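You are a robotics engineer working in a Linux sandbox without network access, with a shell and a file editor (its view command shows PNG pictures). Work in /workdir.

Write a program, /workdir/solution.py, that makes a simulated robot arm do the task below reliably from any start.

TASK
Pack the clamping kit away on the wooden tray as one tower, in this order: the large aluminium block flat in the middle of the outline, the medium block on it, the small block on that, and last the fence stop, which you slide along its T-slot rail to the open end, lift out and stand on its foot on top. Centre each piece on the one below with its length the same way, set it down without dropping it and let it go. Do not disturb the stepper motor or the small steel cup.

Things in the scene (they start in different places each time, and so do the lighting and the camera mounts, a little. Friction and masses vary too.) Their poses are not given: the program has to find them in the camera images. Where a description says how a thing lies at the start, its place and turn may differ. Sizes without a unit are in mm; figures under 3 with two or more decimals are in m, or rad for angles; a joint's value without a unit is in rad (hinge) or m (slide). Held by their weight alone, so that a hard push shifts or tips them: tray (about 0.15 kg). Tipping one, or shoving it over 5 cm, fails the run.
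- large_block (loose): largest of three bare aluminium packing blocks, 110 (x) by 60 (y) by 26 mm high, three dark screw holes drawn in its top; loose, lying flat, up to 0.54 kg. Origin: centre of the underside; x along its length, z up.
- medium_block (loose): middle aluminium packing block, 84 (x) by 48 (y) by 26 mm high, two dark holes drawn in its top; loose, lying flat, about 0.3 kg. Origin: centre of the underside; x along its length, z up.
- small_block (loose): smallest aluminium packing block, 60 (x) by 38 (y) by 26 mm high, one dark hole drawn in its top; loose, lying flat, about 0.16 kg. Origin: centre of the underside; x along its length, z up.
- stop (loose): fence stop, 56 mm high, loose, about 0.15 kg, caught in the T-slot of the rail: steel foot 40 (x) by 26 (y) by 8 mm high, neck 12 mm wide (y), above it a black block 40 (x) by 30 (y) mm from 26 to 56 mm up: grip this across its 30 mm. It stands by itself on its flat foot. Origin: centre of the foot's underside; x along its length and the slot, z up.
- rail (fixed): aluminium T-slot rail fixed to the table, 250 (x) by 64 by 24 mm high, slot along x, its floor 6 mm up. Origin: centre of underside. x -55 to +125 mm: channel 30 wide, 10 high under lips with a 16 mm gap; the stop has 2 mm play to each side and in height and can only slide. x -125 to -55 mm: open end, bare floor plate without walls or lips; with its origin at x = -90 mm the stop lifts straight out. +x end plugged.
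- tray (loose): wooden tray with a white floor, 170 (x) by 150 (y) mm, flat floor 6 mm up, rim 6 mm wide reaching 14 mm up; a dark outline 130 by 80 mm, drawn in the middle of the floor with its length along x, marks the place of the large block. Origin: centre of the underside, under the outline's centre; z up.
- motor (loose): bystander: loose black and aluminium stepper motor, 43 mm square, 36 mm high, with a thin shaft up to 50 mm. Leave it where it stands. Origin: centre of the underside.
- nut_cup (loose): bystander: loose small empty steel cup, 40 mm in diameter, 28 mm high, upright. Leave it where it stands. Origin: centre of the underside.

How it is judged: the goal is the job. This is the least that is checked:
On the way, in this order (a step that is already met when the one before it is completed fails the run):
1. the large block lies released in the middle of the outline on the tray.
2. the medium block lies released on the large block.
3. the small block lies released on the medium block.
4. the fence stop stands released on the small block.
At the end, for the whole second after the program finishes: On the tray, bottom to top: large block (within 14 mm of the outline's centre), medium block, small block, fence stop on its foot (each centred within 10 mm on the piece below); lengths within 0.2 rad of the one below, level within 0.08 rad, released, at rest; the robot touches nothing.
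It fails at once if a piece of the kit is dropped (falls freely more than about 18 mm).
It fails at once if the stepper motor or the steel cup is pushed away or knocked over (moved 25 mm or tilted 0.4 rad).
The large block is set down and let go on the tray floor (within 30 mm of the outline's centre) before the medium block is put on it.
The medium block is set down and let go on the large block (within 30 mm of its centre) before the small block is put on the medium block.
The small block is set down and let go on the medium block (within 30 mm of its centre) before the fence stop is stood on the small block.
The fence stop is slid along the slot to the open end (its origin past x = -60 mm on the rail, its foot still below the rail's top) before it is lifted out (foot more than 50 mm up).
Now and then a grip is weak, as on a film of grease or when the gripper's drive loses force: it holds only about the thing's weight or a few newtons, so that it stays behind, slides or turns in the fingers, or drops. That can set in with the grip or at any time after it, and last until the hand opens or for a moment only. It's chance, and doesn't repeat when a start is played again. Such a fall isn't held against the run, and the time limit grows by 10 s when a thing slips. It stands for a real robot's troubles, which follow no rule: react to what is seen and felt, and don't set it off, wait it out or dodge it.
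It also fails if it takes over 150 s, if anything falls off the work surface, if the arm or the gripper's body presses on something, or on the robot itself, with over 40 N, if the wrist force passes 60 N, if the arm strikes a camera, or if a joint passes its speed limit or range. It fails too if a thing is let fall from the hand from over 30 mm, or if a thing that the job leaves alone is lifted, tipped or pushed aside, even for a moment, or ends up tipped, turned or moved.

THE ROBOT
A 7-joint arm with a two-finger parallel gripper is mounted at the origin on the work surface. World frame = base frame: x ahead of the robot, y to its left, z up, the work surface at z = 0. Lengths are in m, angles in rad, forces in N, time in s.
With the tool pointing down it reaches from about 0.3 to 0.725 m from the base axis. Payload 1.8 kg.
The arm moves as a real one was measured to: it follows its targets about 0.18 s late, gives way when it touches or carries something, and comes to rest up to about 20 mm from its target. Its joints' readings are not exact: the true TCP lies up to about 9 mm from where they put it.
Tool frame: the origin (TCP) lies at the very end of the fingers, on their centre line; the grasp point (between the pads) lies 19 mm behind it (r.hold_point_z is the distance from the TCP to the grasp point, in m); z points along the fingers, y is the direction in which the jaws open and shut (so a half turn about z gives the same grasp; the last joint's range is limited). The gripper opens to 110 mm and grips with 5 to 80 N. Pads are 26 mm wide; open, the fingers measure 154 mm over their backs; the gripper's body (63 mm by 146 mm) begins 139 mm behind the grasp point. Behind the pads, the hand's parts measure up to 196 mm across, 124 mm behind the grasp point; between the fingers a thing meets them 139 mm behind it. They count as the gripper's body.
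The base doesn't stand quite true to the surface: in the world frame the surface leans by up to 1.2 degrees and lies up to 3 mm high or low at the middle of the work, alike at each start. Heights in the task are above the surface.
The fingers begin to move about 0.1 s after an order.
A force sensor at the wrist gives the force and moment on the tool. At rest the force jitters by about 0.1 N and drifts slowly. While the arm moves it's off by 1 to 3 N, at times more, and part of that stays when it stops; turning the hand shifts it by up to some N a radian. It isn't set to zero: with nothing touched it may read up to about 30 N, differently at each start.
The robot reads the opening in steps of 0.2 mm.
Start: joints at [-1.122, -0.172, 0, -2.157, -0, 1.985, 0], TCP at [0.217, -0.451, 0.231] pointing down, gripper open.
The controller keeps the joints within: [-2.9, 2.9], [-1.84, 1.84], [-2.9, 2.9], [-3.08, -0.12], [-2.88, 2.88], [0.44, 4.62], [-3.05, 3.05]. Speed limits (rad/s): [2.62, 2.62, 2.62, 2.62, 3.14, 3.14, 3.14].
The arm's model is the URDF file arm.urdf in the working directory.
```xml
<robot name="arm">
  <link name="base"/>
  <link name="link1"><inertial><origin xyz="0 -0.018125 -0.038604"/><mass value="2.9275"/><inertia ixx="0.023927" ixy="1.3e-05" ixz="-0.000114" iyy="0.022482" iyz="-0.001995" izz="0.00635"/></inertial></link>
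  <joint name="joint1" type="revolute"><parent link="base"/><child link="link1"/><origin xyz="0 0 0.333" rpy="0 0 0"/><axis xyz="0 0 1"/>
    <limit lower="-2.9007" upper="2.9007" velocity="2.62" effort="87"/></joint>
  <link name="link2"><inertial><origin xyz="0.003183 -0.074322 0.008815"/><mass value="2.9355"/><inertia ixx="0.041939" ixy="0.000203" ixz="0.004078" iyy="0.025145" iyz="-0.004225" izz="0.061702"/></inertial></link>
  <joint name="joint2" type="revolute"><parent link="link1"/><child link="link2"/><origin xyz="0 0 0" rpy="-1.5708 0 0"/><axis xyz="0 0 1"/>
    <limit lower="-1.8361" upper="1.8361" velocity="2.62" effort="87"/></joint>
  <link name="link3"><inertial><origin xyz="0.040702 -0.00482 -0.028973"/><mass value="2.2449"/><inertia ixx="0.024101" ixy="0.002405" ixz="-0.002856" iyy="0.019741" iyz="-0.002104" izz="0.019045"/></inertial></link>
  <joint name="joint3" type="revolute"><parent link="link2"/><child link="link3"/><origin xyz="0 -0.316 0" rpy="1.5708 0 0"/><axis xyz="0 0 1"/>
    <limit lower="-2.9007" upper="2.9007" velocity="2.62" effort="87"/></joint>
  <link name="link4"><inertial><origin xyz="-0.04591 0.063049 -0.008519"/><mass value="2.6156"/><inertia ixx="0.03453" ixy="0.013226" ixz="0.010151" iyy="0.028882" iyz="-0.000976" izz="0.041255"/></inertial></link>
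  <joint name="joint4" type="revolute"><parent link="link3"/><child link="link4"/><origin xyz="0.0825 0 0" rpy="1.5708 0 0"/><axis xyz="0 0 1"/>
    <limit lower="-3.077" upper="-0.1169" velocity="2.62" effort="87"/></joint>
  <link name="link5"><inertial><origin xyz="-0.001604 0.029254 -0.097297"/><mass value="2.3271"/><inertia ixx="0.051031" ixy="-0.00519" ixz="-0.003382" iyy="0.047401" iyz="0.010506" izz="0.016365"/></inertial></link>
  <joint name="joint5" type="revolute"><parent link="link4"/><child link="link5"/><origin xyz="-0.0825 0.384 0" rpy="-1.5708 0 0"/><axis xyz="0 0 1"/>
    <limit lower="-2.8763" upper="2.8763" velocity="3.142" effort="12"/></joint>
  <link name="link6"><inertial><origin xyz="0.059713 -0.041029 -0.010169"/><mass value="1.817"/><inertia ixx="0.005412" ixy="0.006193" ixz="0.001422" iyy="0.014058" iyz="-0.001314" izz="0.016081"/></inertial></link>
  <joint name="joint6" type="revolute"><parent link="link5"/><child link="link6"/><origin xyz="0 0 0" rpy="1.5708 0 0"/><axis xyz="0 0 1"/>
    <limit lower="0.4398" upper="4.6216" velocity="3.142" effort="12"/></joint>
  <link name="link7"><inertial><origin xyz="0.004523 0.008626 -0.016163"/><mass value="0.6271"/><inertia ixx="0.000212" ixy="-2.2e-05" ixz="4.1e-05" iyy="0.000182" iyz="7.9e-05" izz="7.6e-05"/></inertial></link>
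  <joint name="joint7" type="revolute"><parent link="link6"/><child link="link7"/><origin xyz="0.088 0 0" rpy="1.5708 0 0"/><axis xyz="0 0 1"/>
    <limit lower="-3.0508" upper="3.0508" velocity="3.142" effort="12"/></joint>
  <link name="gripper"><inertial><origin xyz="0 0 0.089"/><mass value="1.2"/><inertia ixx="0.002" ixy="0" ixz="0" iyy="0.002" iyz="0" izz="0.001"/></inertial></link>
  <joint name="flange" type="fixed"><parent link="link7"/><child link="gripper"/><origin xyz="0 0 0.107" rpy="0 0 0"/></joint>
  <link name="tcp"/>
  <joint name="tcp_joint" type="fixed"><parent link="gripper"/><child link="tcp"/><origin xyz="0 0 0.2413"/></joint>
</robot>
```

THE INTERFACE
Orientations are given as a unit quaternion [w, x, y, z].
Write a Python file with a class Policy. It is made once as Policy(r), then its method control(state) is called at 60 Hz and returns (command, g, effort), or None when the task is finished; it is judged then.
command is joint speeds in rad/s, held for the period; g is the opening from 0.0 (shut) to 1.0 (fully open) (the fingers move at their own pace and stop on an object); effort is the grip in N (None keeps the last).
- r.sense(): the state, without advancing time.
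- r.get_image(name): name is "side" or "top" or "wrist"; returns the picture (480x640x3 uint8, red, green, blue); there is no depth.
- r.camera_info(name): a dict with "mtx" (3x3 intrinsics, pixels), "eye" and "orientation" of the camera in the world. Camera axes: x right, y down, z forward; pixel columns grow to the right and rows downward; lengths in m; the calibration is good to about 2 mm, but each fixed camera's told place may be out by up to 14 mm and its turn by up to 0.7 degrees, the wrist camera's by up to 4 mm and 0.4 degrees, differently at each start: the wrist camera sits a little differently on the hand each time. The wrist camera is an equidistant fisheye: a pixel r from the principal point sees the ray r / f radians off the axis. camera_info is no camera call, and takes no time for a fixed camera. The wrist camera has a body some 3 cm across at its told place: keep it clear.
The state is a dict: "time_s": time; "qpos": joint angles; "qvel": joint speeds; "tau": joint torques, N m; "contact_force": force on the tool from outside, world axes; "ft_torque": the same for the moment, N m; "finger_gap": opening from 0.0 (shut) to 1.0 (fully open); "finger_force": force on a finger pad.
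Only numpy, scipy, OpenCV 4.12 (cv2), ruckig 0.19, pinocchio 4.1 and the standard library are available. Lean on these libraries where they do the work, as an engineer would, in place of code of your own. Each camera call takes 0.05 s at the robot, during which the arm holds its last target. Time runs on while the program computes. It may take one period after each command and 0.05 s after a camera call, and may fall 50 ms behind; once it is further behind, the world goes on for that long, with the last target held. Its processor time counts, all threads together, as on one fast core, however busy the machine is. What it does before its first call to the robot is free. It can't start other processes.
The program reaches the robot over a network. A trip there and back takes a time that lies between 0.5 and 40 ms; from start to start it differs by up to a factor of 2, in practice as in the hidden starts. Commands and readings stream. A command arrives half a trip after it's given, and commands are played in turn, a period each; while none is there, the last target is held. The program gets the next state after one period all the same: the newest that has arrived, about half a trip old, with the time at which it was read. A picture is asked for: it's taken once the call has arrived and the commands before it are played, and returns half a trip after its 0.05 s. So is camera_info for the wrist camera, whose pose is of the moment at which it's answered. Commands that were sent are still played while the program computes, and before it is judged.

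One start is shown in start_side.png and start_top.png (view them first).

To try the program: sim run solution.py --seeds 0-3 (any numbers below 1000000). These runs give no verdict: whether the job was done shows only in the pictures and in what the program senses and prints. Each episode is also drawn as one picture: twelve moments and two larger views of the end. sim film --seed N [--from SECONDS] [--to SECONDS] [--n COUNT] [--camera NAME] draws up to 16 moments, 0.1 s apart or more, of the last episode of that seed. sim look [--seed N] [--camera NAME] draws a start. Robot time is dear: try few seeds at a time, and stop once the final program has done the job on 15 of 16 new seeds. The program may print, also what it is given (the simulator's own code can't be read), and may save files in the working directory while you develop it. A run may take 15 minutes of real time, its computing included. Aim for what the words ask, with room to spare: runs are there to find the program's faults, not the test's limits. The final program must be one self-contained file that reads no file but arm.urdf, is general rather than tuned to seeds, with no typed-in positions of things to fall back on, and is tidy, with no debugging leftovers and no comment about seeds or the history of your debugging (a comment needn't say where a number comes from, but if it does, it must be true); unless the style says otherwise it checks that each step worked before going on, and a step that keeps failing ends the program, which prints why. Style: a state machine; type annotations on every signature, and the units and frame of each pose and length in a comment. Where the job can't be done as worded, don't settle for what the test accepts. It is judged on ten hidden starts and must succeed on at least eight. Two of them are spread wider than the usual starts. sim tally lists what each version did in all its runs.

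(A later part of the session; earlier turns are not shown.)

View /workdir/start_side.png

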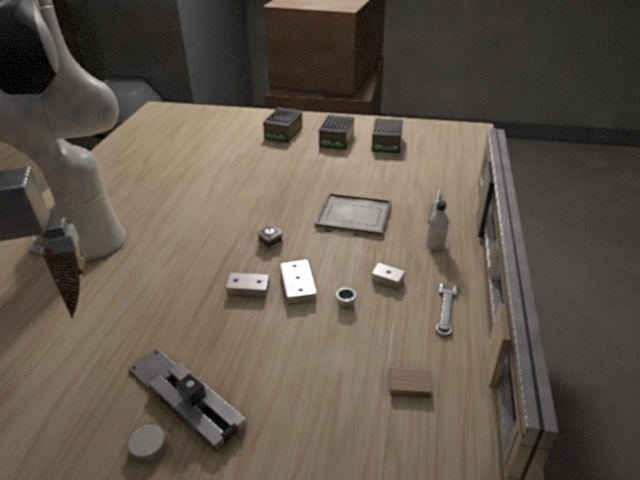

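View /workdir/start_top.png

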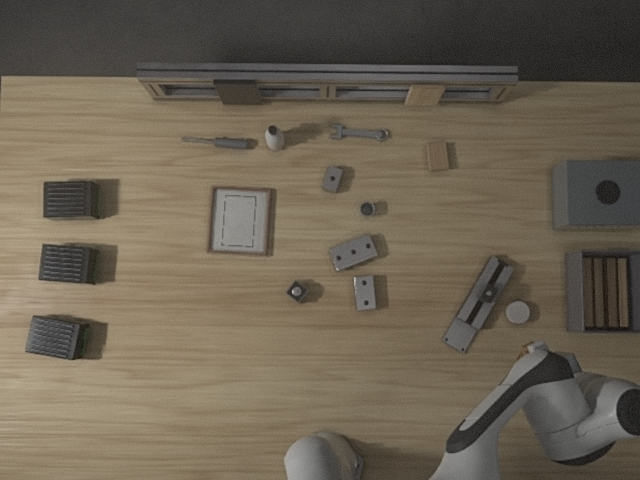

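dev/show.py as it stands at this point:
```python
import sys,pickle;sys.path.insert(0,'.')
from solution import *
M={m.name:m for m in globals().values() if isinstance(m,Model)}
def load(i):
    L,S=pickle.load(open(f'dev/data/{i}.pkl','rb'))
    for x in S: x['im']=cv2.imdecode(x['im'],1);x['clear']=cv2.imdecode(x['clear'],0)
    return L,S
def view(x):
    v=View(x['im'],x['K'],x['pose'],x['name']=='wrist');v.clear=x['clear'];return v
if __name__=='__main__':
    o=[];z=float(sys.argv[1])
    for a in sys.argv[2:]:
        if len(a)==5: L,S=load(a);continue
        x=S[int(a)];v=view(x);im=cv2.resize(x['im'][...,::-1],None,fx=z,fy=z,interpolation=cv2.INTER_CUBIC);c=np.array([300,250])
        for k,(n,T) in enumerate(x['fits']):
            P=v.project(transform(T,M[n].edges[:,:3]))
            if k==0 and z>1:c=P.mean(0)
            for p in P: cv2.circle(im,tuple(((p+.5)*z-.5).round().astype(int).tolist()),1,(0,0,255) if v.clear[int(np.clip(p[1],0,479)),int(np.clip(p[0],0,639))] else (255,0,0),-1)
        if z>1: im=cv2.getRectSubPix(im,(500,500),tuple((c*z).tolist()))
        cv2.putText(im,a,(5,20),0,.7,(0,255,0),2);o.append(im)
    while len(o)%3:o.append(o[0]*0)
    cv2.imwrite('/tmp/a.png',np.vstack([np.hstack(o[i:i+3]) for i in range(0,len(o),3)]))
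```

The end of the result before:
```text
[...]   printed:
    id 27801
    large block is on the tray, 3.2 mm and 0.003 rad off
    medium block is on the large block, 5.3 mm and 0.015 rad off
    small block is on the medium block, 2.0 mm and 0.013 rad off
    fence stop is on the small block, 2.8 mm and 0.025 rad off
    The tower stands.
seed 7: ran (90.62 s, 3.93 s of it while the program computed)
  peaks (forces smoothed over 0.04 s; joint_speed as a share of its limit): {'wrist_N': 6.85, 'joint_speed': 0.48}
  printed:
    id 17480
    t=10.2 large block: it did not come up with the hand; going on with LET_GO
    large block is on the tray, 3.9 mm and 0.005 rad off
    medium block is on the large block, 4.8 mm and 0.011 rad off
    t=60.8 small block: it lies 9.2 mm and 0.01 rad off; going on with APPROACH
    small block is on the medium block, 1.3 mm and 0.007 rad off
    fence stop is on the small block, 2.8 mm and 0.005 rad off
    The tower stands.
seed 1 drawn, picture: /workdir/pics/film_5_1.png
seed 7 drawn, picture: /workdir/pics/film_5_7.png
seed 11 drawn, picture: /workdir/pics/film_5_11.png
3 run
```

```bash
cd /workdir; cat dev/data/20269.txt dev/data/17480.txt; grep -E "GRASP|held" dev/data/27801.txt; python3 dev/show.py 3 20269 7 8 9 18 24 33 17480 5 6 9
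```

View /tmp/a.png

```text
  0.00 SURVEY large block bench 0.0000 
  0.02 CALIBRATE large block bench 0.0000 
  3.23   #1 large block True q0.90 [0.578  0.1102 0.0003] [-0.001 -0.001  0.669] d [ 20.9 -19.5   6.3]
  5.18   #2 large block True q0.93 [ 0.5714  0.1044 -0.0012] [-0.     0.003  0.664] d [-6.6 -5.8 -1.5]
  5.18 APPROACH large block bench 0.0003 
  6.03   #3 large block True q0.94 [ 0.5775  0.1048 -0.0009] [-0.     0.003  0.668] d [6.1 0.5 0.3]
  6.03 GRASP large block bench 0.0003 ([0.0, 0.0, 0.004], 0.0, 0.02, [4.6, -4.2, 0.0])
 11.02   #5 held q0.86 [-0.3 -0.3 -4.1] [-0.001  0.009  0.   ] gap 57.3 pad 59.9
 11.02 LIFT large block bench 0.0070 
 12.13   #6 held q0.90 [-0.3 -0.3 -4. ] [-0.001  0.01   0.   ] gap 57.3 pad 59.9
 12.13 CARRY large block bench 0.0070 
 14.29   #7 held q0.88 [-0.2 -0.5 -4. ] [-0.001  0.009 -0.004] gap 57.3 pad 59.9
 14.29   #7 tray True q1.00 [0.6347 0.3363 0.0124] [0.002 0.003 3.07 ] d [ 7.   0.2 -7.6]
 14.29 PLACE large block bench 0.0124 
 16.36   #8 held q0.80 [-0.4 -0.4 -3.8] [-0.001  0.01  -0.002] gap 57.3 pad 59.9
 19.12 VERIFY large block bench 0.0124 
 20.02   #9 large block True q0.68 [0.6404 0.3363 0.0182] [ 0.001 -0.002 -0.072] d [ 4.3 -1.3 -0.2]
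 20.02 APPROACH medium block bench 0.0124 
 21.83   #10 medium block True q0.84 [ 0.4442 -0.0426 -0.0016] [-0.     0.002  0.445] d [-11.2  -7.5   5.7]
 21.83 GRASP medium block bench -0.0016 ([0.0, 0.0, 0.004], 0.0, 0.02, [4.6, -4.2, 7.0])
 26.68   #12 held q0.87 [ 2.3 -0.4 -4.1] [0.    0.006 0.001] gap 45.5 pad 59.9
 26.68 LIFT medium block bench 0.0047 
 27.74   #13 held q0.83 [ 2.4 -0.4 -4.1] [0.    0.006 0.003] gap 45.5 pad 59.9
 27.74 CARRY medium block bench 0.0047 
 31.22   #14 held q0.78 [ 2.6 -0.4 -4.1] [0.    0.006 0.001] gap 44.5 pad 55.5
 31.22   #14 large block True q0.73 [0.6402 0.3377 0.0184] [ 0.001 -0.    -0.078] d [-0.1  1.4  0.3]
 31.22 PLACE medium block bench 0.0047 
 32.38   #15 held q0.83 [ 2.4 -0.5 -4. ] [0.    0.006 0.002] gap 44.5 pad 55.5
 35.12 VERIFY medium block bench 0.0047 
 35.84   #16 medium block True q0.78 [0.6454 0.3377 0.0442] [ 0.    -0.001 -0.081] d [ 4.5 -0.7 -0.2]
 35.84 APPROACH small block bench 0.0047 
 37.48   #17 small block True q0.77 [ 0.5685 -0.0205  0.0027] [-0.     0.003  1.874] d [1.8 3.2 4.2]
 37.48 GRASP small block bench 0.0027 ([0.0, 0.0, 0.004], 0.0, 0.02, [4.6, -4.2, 7.0])
 41.87   #19 held q0.76 [-0.5 -0.8 -4.1] [ 0.     0.002 -3.141] gap 34.8 pad 49.1
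 41.87 LIFT small block bench 0.0059 
 42.47   #20 held q0.79 [-0.3 -0.6 -4. ] [-0.     0.002 -3.14 ] gap 35.0 pad 46.1
 42.47 CARRY small block bench 0.0059 
 45.02   #21 held q0.79 [ 0.9 -0.8 -4. ] [0.    0.002 3.14 ] gap 35.0 pad 46.1
 45.02   #21 medium block True q0.83 [0.6457 0.3389 0.0446] [ 0.001 -0.    -0.082] d [0.3 1.2 0.4]
 45.02 PLACE small block bench 0.0059 
 46.10   #22 held q0.93 [ 2.4 -1.2  0.5] [-0.     0.007 -3.14 ] gap 35.0 pad 46.1
 49.00 VERIFY small block bench 0.0059 
 49.58   #23 small block True q0.87 [0.6506 0.34   0.0706] [-0.     0.002  3.053] d [2.5 0.8 0. ]
 49.58 FIND_STOP fence stop bench 0.0059 
 51.58   #24 rail True q0.83 [ 0.5724 -0.1984  0.0094] [-0.001  0.008  0.892] d [ 0.2 -4.1  4.8]
 51.58   #24 fence stop True q0.92 [ 0.5695 -0.2006  0.0152] [-0.     0.002  0.891] d [-15.5 -17.8  -0. ]
 51.58 APPROACH fence stop bench 0.0094 
 52.42   #25 fence stop True q0.89 [ 0.5697 -0.2003  0.0153] [0.    0.001 0.893] d [0.1 0.4 0.1]
 52.42 GRASP fence stop bench 0.0094 ([0.0, 0.0, 0.03], 0.0, 0.024, [4.6, -4.2, 7.0])
 55.51   #27 held q0.83 [ -0.2  -0.7 -28.3] [ 0.001  0.029 -0.001] gap 26.6 pad 60.0
 55.51 SLIDE fence stop bench 0.0094 
 57.19   #28 held q0.93 [ -0.1  -0.6 -28.3] [ 0.001  0.029 -0.001] gap 26.6 pad 60.0
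 57.19 LIFT fence stop bench 0.0094 
 58.15   #29 held q0.90 [ -0.1  -0.8 -28.3] [ 0.001  0.028 -0.001] gap 26.6 pad 60.0
 58.15 CARRY fence stop bench 0.0094 
 61.75   #30 held q0.85 [ -0.1  -0.8 -28.3] [ 0.001  0.028 -0.002] gap 26.6 pad 60.0
 61.75   #30 small block True q0.89 [0.6515 0.3403 0.0708] [-0.     0.     3.048] d [0.9 0.3 0.2]
 61.75 PLACE fence stop bench 0.0094 
 62.77   #31 held q0.85 [ -0.2  -0.9 -28.3] [ 0.001  0.028 -0.002] gap 26.6 pad 60.0
 65.42 VERIFY fence stop bench 0.0094 
 66.00   #32 fence stop True q0.88 [0.6552 0.34   0.0967] [-0.     0.    -0.111] d [ 2.8 -0.7 -0.1]
 66.00 DONE fence stop bench 0.0094 
  0.00 SURVEY large block bench 0.0000 
  0.02 CALIBRATE large block bench 0.0000 
  2.76   #1 large block True q0.73 [ 0.5416 -0.087   0.0013] [-0.004 -0.     1.069] d [-2.6 -1.8  7.4]
  4.72   #2 large block True q0.89 [ 0.5405 -0.0919  0.0002] [-0.001  0.003  1.067] d [-1.1 -4.9 -1.1]
  4.72 APPROACH large block bench 0.0013 
  5.41   #3 large block True q0.89 [ 0.5436 -0.0893  0.0006] [-0.001  0.003  1.068] d [3.2 2.6 0.4]
  5.41 GRASP large block bench 0.0013 ([0.0, 0.0, 0.004], 0.0, 0.02, [3.1, -1.7, 0.0])
  9.65   #5 held q0.83 [-0.   0.2 -4. ] [-0.002  0.007 -0.004] gap 57.3 pad 59.9
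  9.65 LIFT large block bench 0.0067 
 10.25   #6 held q0.81 [  0.6  -0.1 -14.7] [-0.003  0.024 -0.003] gap 57.0 pad 19.5
 10.25 RETRY it did not come up with the hand
 10.25 LET_GO large block bench 0.0067 
 12.37 SEARCH large block bench 0.0067 
 14.62 APPROACH large block bench 0.0067 
 16.68   #8 large block True q0.89 [ 0.5462 -0.0913  0.0079] [-0.107  0.026  1.07 ] d [-2.1  0.7 -1.4]
 16.68 GRASP large block bench 0.0067 ([0.0, 0.0, 0.004], 0.0, 0.02, [3.1, -1.7, 6.4])
 20.26   #10 held q0.76 [ 0.4 -2.3 -3.9] [-0.105  0.024  0.   ] gap 56.2 pad 60.0
 20.26 LIFT large block bench 0.0067 
 21.79   #11 held q0.79 [ 0.3 -2.1 -3.8] [-0.105  0.024  0.001] gap 56.0 pad 60.0
 21.79 CARRY large block bench 0.0067 
 24.75   #12 held q0.84 [ 0.3 -2.5 -3.8] [-0.105  0.025  0.006] gap 56.0 pad 60.0
 24.75   #12 tray True q1.00 [0.5816 0.3412 0.0107] [-0.002 -0.004  0.261] d [ 11.7   6.6 -10.2]
 24.75 PLACE large block bench 0.0107 
 26.72   #13 held q0.89 [ 0.3 -2.6 -3.7] [-0.104  0.025  0.007] gap 56.0 pad 60.0
 29.07 VERIFY large block bench 0.0107 
 29.96   #14 large block True q0.89 [0.5849 0.3433 0.0169] [ 0.001 -0.     0.256] d [2.1 1.7 0.2]
 29.96 APPROACH medium block bench 0.0107 
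 31.56   #15 medium block True q0.95 [0.6004 0.0254 0.0049] [-0.    -0.001  2.21 ] d [-8.6 -8.8 13.8]
 31.56 GRASP medium block bench 0.0049 ([0.0, 0.0, 0.004], 0.0, 0.02, [3.1, -1.7, 6.4])
 36.48   #17 held q0.90 [-0.9 -0.2 -4.1] [-0.001 -0.003 -3.141] gap 44.3 pad 60.0
 36.48 LIFT medium block bench 0.0064 
 37.23   #18 held q0.92 [ 1.4 -0.1  0.2] [-0.001  0.02  -3.136] gap 44.3 pad 60.0
 37.23 CARRY medium block bench 0.0064 
 39.93   #19 held q0.74 [-1.1 -0.3 -4. ] [-0.001 -0.004 -3.139] gap 44.3 pad 60.0
 39.93   #19 large block True q0.98 [0.5855 0.3451 0.0165] [0.   0.   0.26] d [ 0.6  1.8 -0.4]
 39.93 PLACE medium block bench 0.0064 
 41.69   #20 held q0.82 [-1.1 -0.3 -3.9] [-0.001 -0.005 -3.139] gap 44.3 pad 60.0
 44.51 VERIFY medium block bench 0.0064 
 45.24   #21 medium block True q0.71 [0.5902 0.346  0.0423] [-0.     0.002 -2.893] d [ 4.2  0.6 -0.2]
 45.24 APPROACH small block bench 0.0064 
 46.71   #22 small block True q0.87 [0.6996 0.0809 0.0051] [ 0.    -0.001  0.184] d [-0.9 -1.8  0.1]
 46.71 GRASP small block bench 0.0051 ([0.0, 0.0, 0.004], 0.0, 0.02, [3.1, -1.7, 6.4])
 51.65   #24 held q0.85 [-0.1  0.3 -3.9] [ 0.    -0.001 -0.001] gap 34.5 pad 60.0
 51.65 LIFT small block bench 0.0078 
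 52.23   #25 held q0.98 [ 2.6  0.1 -0.8] [ 0.    -0.057  0.   ] gap 34.5 pad 60.0
 52.23 CARRY small block bench 0.0078 
 54.77   #26 held q0.88 [ -6.1   0.8 -10.6] [0.    0.125 0.   ] gap 34.5 pad 60.0
 54.77   #26 medium block True q0.91 [0.5907 0.3477 0.0421] [-0.     0.    -2.884] d [ 0.5  1.7 -0.2]
 54.77 PLACE small block bench 0.0078 
 56.56   #27 held q0.89 [ -6.2   0.9 -10.6] [ 0.     0.125 -0.001] gap 34.5 pad 60.0
 59.36 VERIFY small block bench 0.0078 
 60.77   #28 small block True q0.89 [0.5998 0.3483 0.0681] [-0.    -0.001  0.242] d [ 8.3 -0.  -0.1]
 60.77 RETRY it lies 9.2 mm and 0.01 rad off
 60.77 APPROACH small block bench 0.0078 
 61.42   #29 small block True q0.84 [0.599  0.3475 0.0641] [ 0.    -0.003  0.266] d [-0.9 -0.8 -3.9]
 61.42 GRASP small block bench 0.0078 ([0.0, 0.0, 0.004], 0.0, 0.02, [3.1, -1.7, 6.4])
 64.60   #31 held q0.94 [ 4.1 -0.3  3.2] [ 0.    -0.086 -0.001] gap 34.5 pad 60.0
 64.60 LIFT small block bench 0.0078 
 65.81   #32 held q0.92 [ 2.7 -0.3  3.8] [ 0.    -0.037 -0.   ] gap 34.5 pad 60.0
 65.81 CARRY small block bench 0.0078 
 67.36   #33 held q0.88 [ 2.4 -0.2  1.9] [ 0.    -0.044 -0.   ] gap 34.5 pad 60.0
 67.36   #33 medium block True q0.82 [0.5907 0.3479 0.042 ] [-0.     0.    -2.888] d [ 0.   0.1 -0.1]
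 67.36 PLACE small block bench 0.0078 
 69.40   #34 held q0.91 [ 2.2 -0.1  1.9] [ 0.    -0.044  0.001] gap 34.5 pad 60.0
 71.64 VERIFY small block bench 0.0078 
 72.22   #35 small block True q0.69 [0.5918 0.3484 0.068 ] [0.    0.    0.246] d [ 0.9 -0.1 -0.1]
 72.22 FIND_STOP fence stop bench 0.0078 
 74.69   #36 rail True q0.87 [ 0.422  -0.3197  0.0088] [-0.    -0.002 -0.559] d [-4.1 -0.9  2. ]
 74.69   #36 fence stop True q0.95 [ 0.442  -0.3322  0.0148] [-0.    -0.    -0.557] d [ 3.1 -2.  -0. ]
 74.69 APPROACH fence stop bench 0.0088 
 75.58   #37 fence stop True q0.84 [ 0.4421 -0.3317  0.0149] [-0.     0.    -0.559] d [0.1 0.5 0. ]
 75.58 GRASP fence stop bench 0.0088 ([0.0, 0.0, 0.03], 0.0, 0.024, [3.1, -1.7, 6.4])
 78.83   #39 held q0.86 [ -0.6  -0.1 -30.6] [-0.001  0.    -0.001] gap 26.4 pad 60.0
 78.83 SLIDE fence stop bench 0.0088 
 80.64   #40 held q0.88 [ -0.5  -0.1 -30.6] [-0.001  0.    -0.001] gap 26.4 pad 60.0
 80.64 LIFT fence stop bench 0.0088 
 81.28   #41 held q0.93 [ -0.4  -0.1 -30.6] [-0.001 -0.    -0.001] gap 26.4 pad 60.0
 81.28 CARRY fence stop bench 0.0088 
 84.77   #42 held q0.90 [ -0.2  -0.2 -30.6] [-0.001 -0.    -0.001] gap 26.4 pad 60.0
 84.77   #42 small block True q0.80 [0.5933 0.3492 0.0678] [0.    0.    0.232] d [ 1.5  0.8 -0.2]
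 84.77 PLACE fence stop bench 0.0088 
 85.78   #43 held q0.81 [ -0.5  -0.3 -30.6] [-0.  0. -0.] gap 26.4 pad 60.0
 88.04 VERIFY fence stop bench 0.0088 
 88.61   #44 fence stop True q0.94 [0.5959 0.3502 0.0938] [-0.    -0.001  0.238] d [ 1.7  0.3 -0. ]
 88.61 DONE fence stop bench 0.0088 
  5.82 GRASP large block bench -0.0002 ([0.004, 0.0, 0.004], 0.0, 0.02, [5.7, 1.4, 0.0])
 10.07   #5 held q0.89 [-4.6  0.7 -4.2] [ 0.002 -0.001  0.002] gap 57.3 pad 60.0
 11.20   #6 held q0.87 [-4.7  0.7 -4.2] [ 0.002 -0.001  0.002] gap 57.3 pad 59.9
 14.72   #7 held q0.85 [-4.8  0.4 -4.3] [ 0.002 -0.001  0.006] gap 57.3 pad 59.9
 16.70   #8 held q0.78 [-4.5  0.8 -4.3] [ 0.002 -0.002  0.004] gap 57.3 pad 59.9
 21.94 GRASP medium block bench 0.0022 ([0.0, 0.0, 0.004], 0.0, 0.02, [5.7, 1.4, 7.0])
 26.30   #12 held q0.90 [ 1.   0.  -4.4] [ 0.001 -0.005 -3.137] gap 45.5 pad 59.9
 27.28   #13 held q0.79 [ 1.2  0.  -4.4] [ 0.001 -0.005 -3.134] gap 45.5 pad 59.9
 30.02   #14 held q0.97 [ -2.3   0.6 -10.5] [ 0.    -0.054 -3.138] gap 45.5 pad 59.9
 31.75   #15 held q0.93 [ -2.5   0.8 -10.4] [ 0.    -0.055 -3.141] gap 45.5 pad 59.9
 38.12 GRASP small block bench 0.0014 ([0.0, 0.0, 0.004], 0.0, 0.02, [5.7, 1.4, 7.0])
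 42.77   #19 held q0.81 [ 1.   0.5 -4.2] [ 0.    0.   -3.14] gap 35.5 pad 59.8
 43.38   #20 held q0.78 [ 1.   0.6 -4.2] [ 0.     0.001 -3.139] gap 35.5 pad 59.8
 45.78   #21 held q0.97 [ 6.  -0.1  2.2] [ 0.001  0.119 -3.139] gap 35.5 pad 59.8
 47.63   #22 held q0.94 [ 2.   0.5 -2.9] [ 0.001  0.047 -3.138] gap 35.5 pad 59.8
 49.84   #23 held q0.88 [ 2.1  0.4 -2.9] [ 0.001  0.047 -3.135] gap 35.5 pad 59.8
 56.21 GRASP fence stop bench 0.0091 ([0.0, 0.0, 0.03], 0.0, 0.024, [5.7, 1.4, 7.0])
 59.26   #28 held q0.71 [ -1.1   0.2 -30.7] [-0.001 -0.001  0.001] gap 27.6 pad 60.0
 61.38   #29 held q0.87 [ -0.5   0.3 -30.7] [-0.001 -0.001  0.001] gap 27.6 pad 60.0
 62.41   #30 held q0.91 [ -1.    0.6 -35.9] [-0.001 -0.045  0.001] gap 27.6 pad 60.0
 66.67   #31 held q0.81 [ -0.8   0.1 -30.7] [-0.001 -0.001  0.   ] gap 27.6 pad 60.0
 68.08   #32 held q0.86 [ -0.9   0.8 -35.2] [-0.001 -0.042  0.   ] gap 27.6 pad 60.0
Traceback (most recent call last):
  File "/workdir/dev/show.py", line 14, in <module>
    x=S[int(a)];v=view(x);im=cv2.resize(x['im'][...,::-1],None,fx=z,fy=z,interpolation=cv2.INTER_CUBIC);c=np.array([300,250])
      ~^^^^^^^^
IndexError: list index out of range
```

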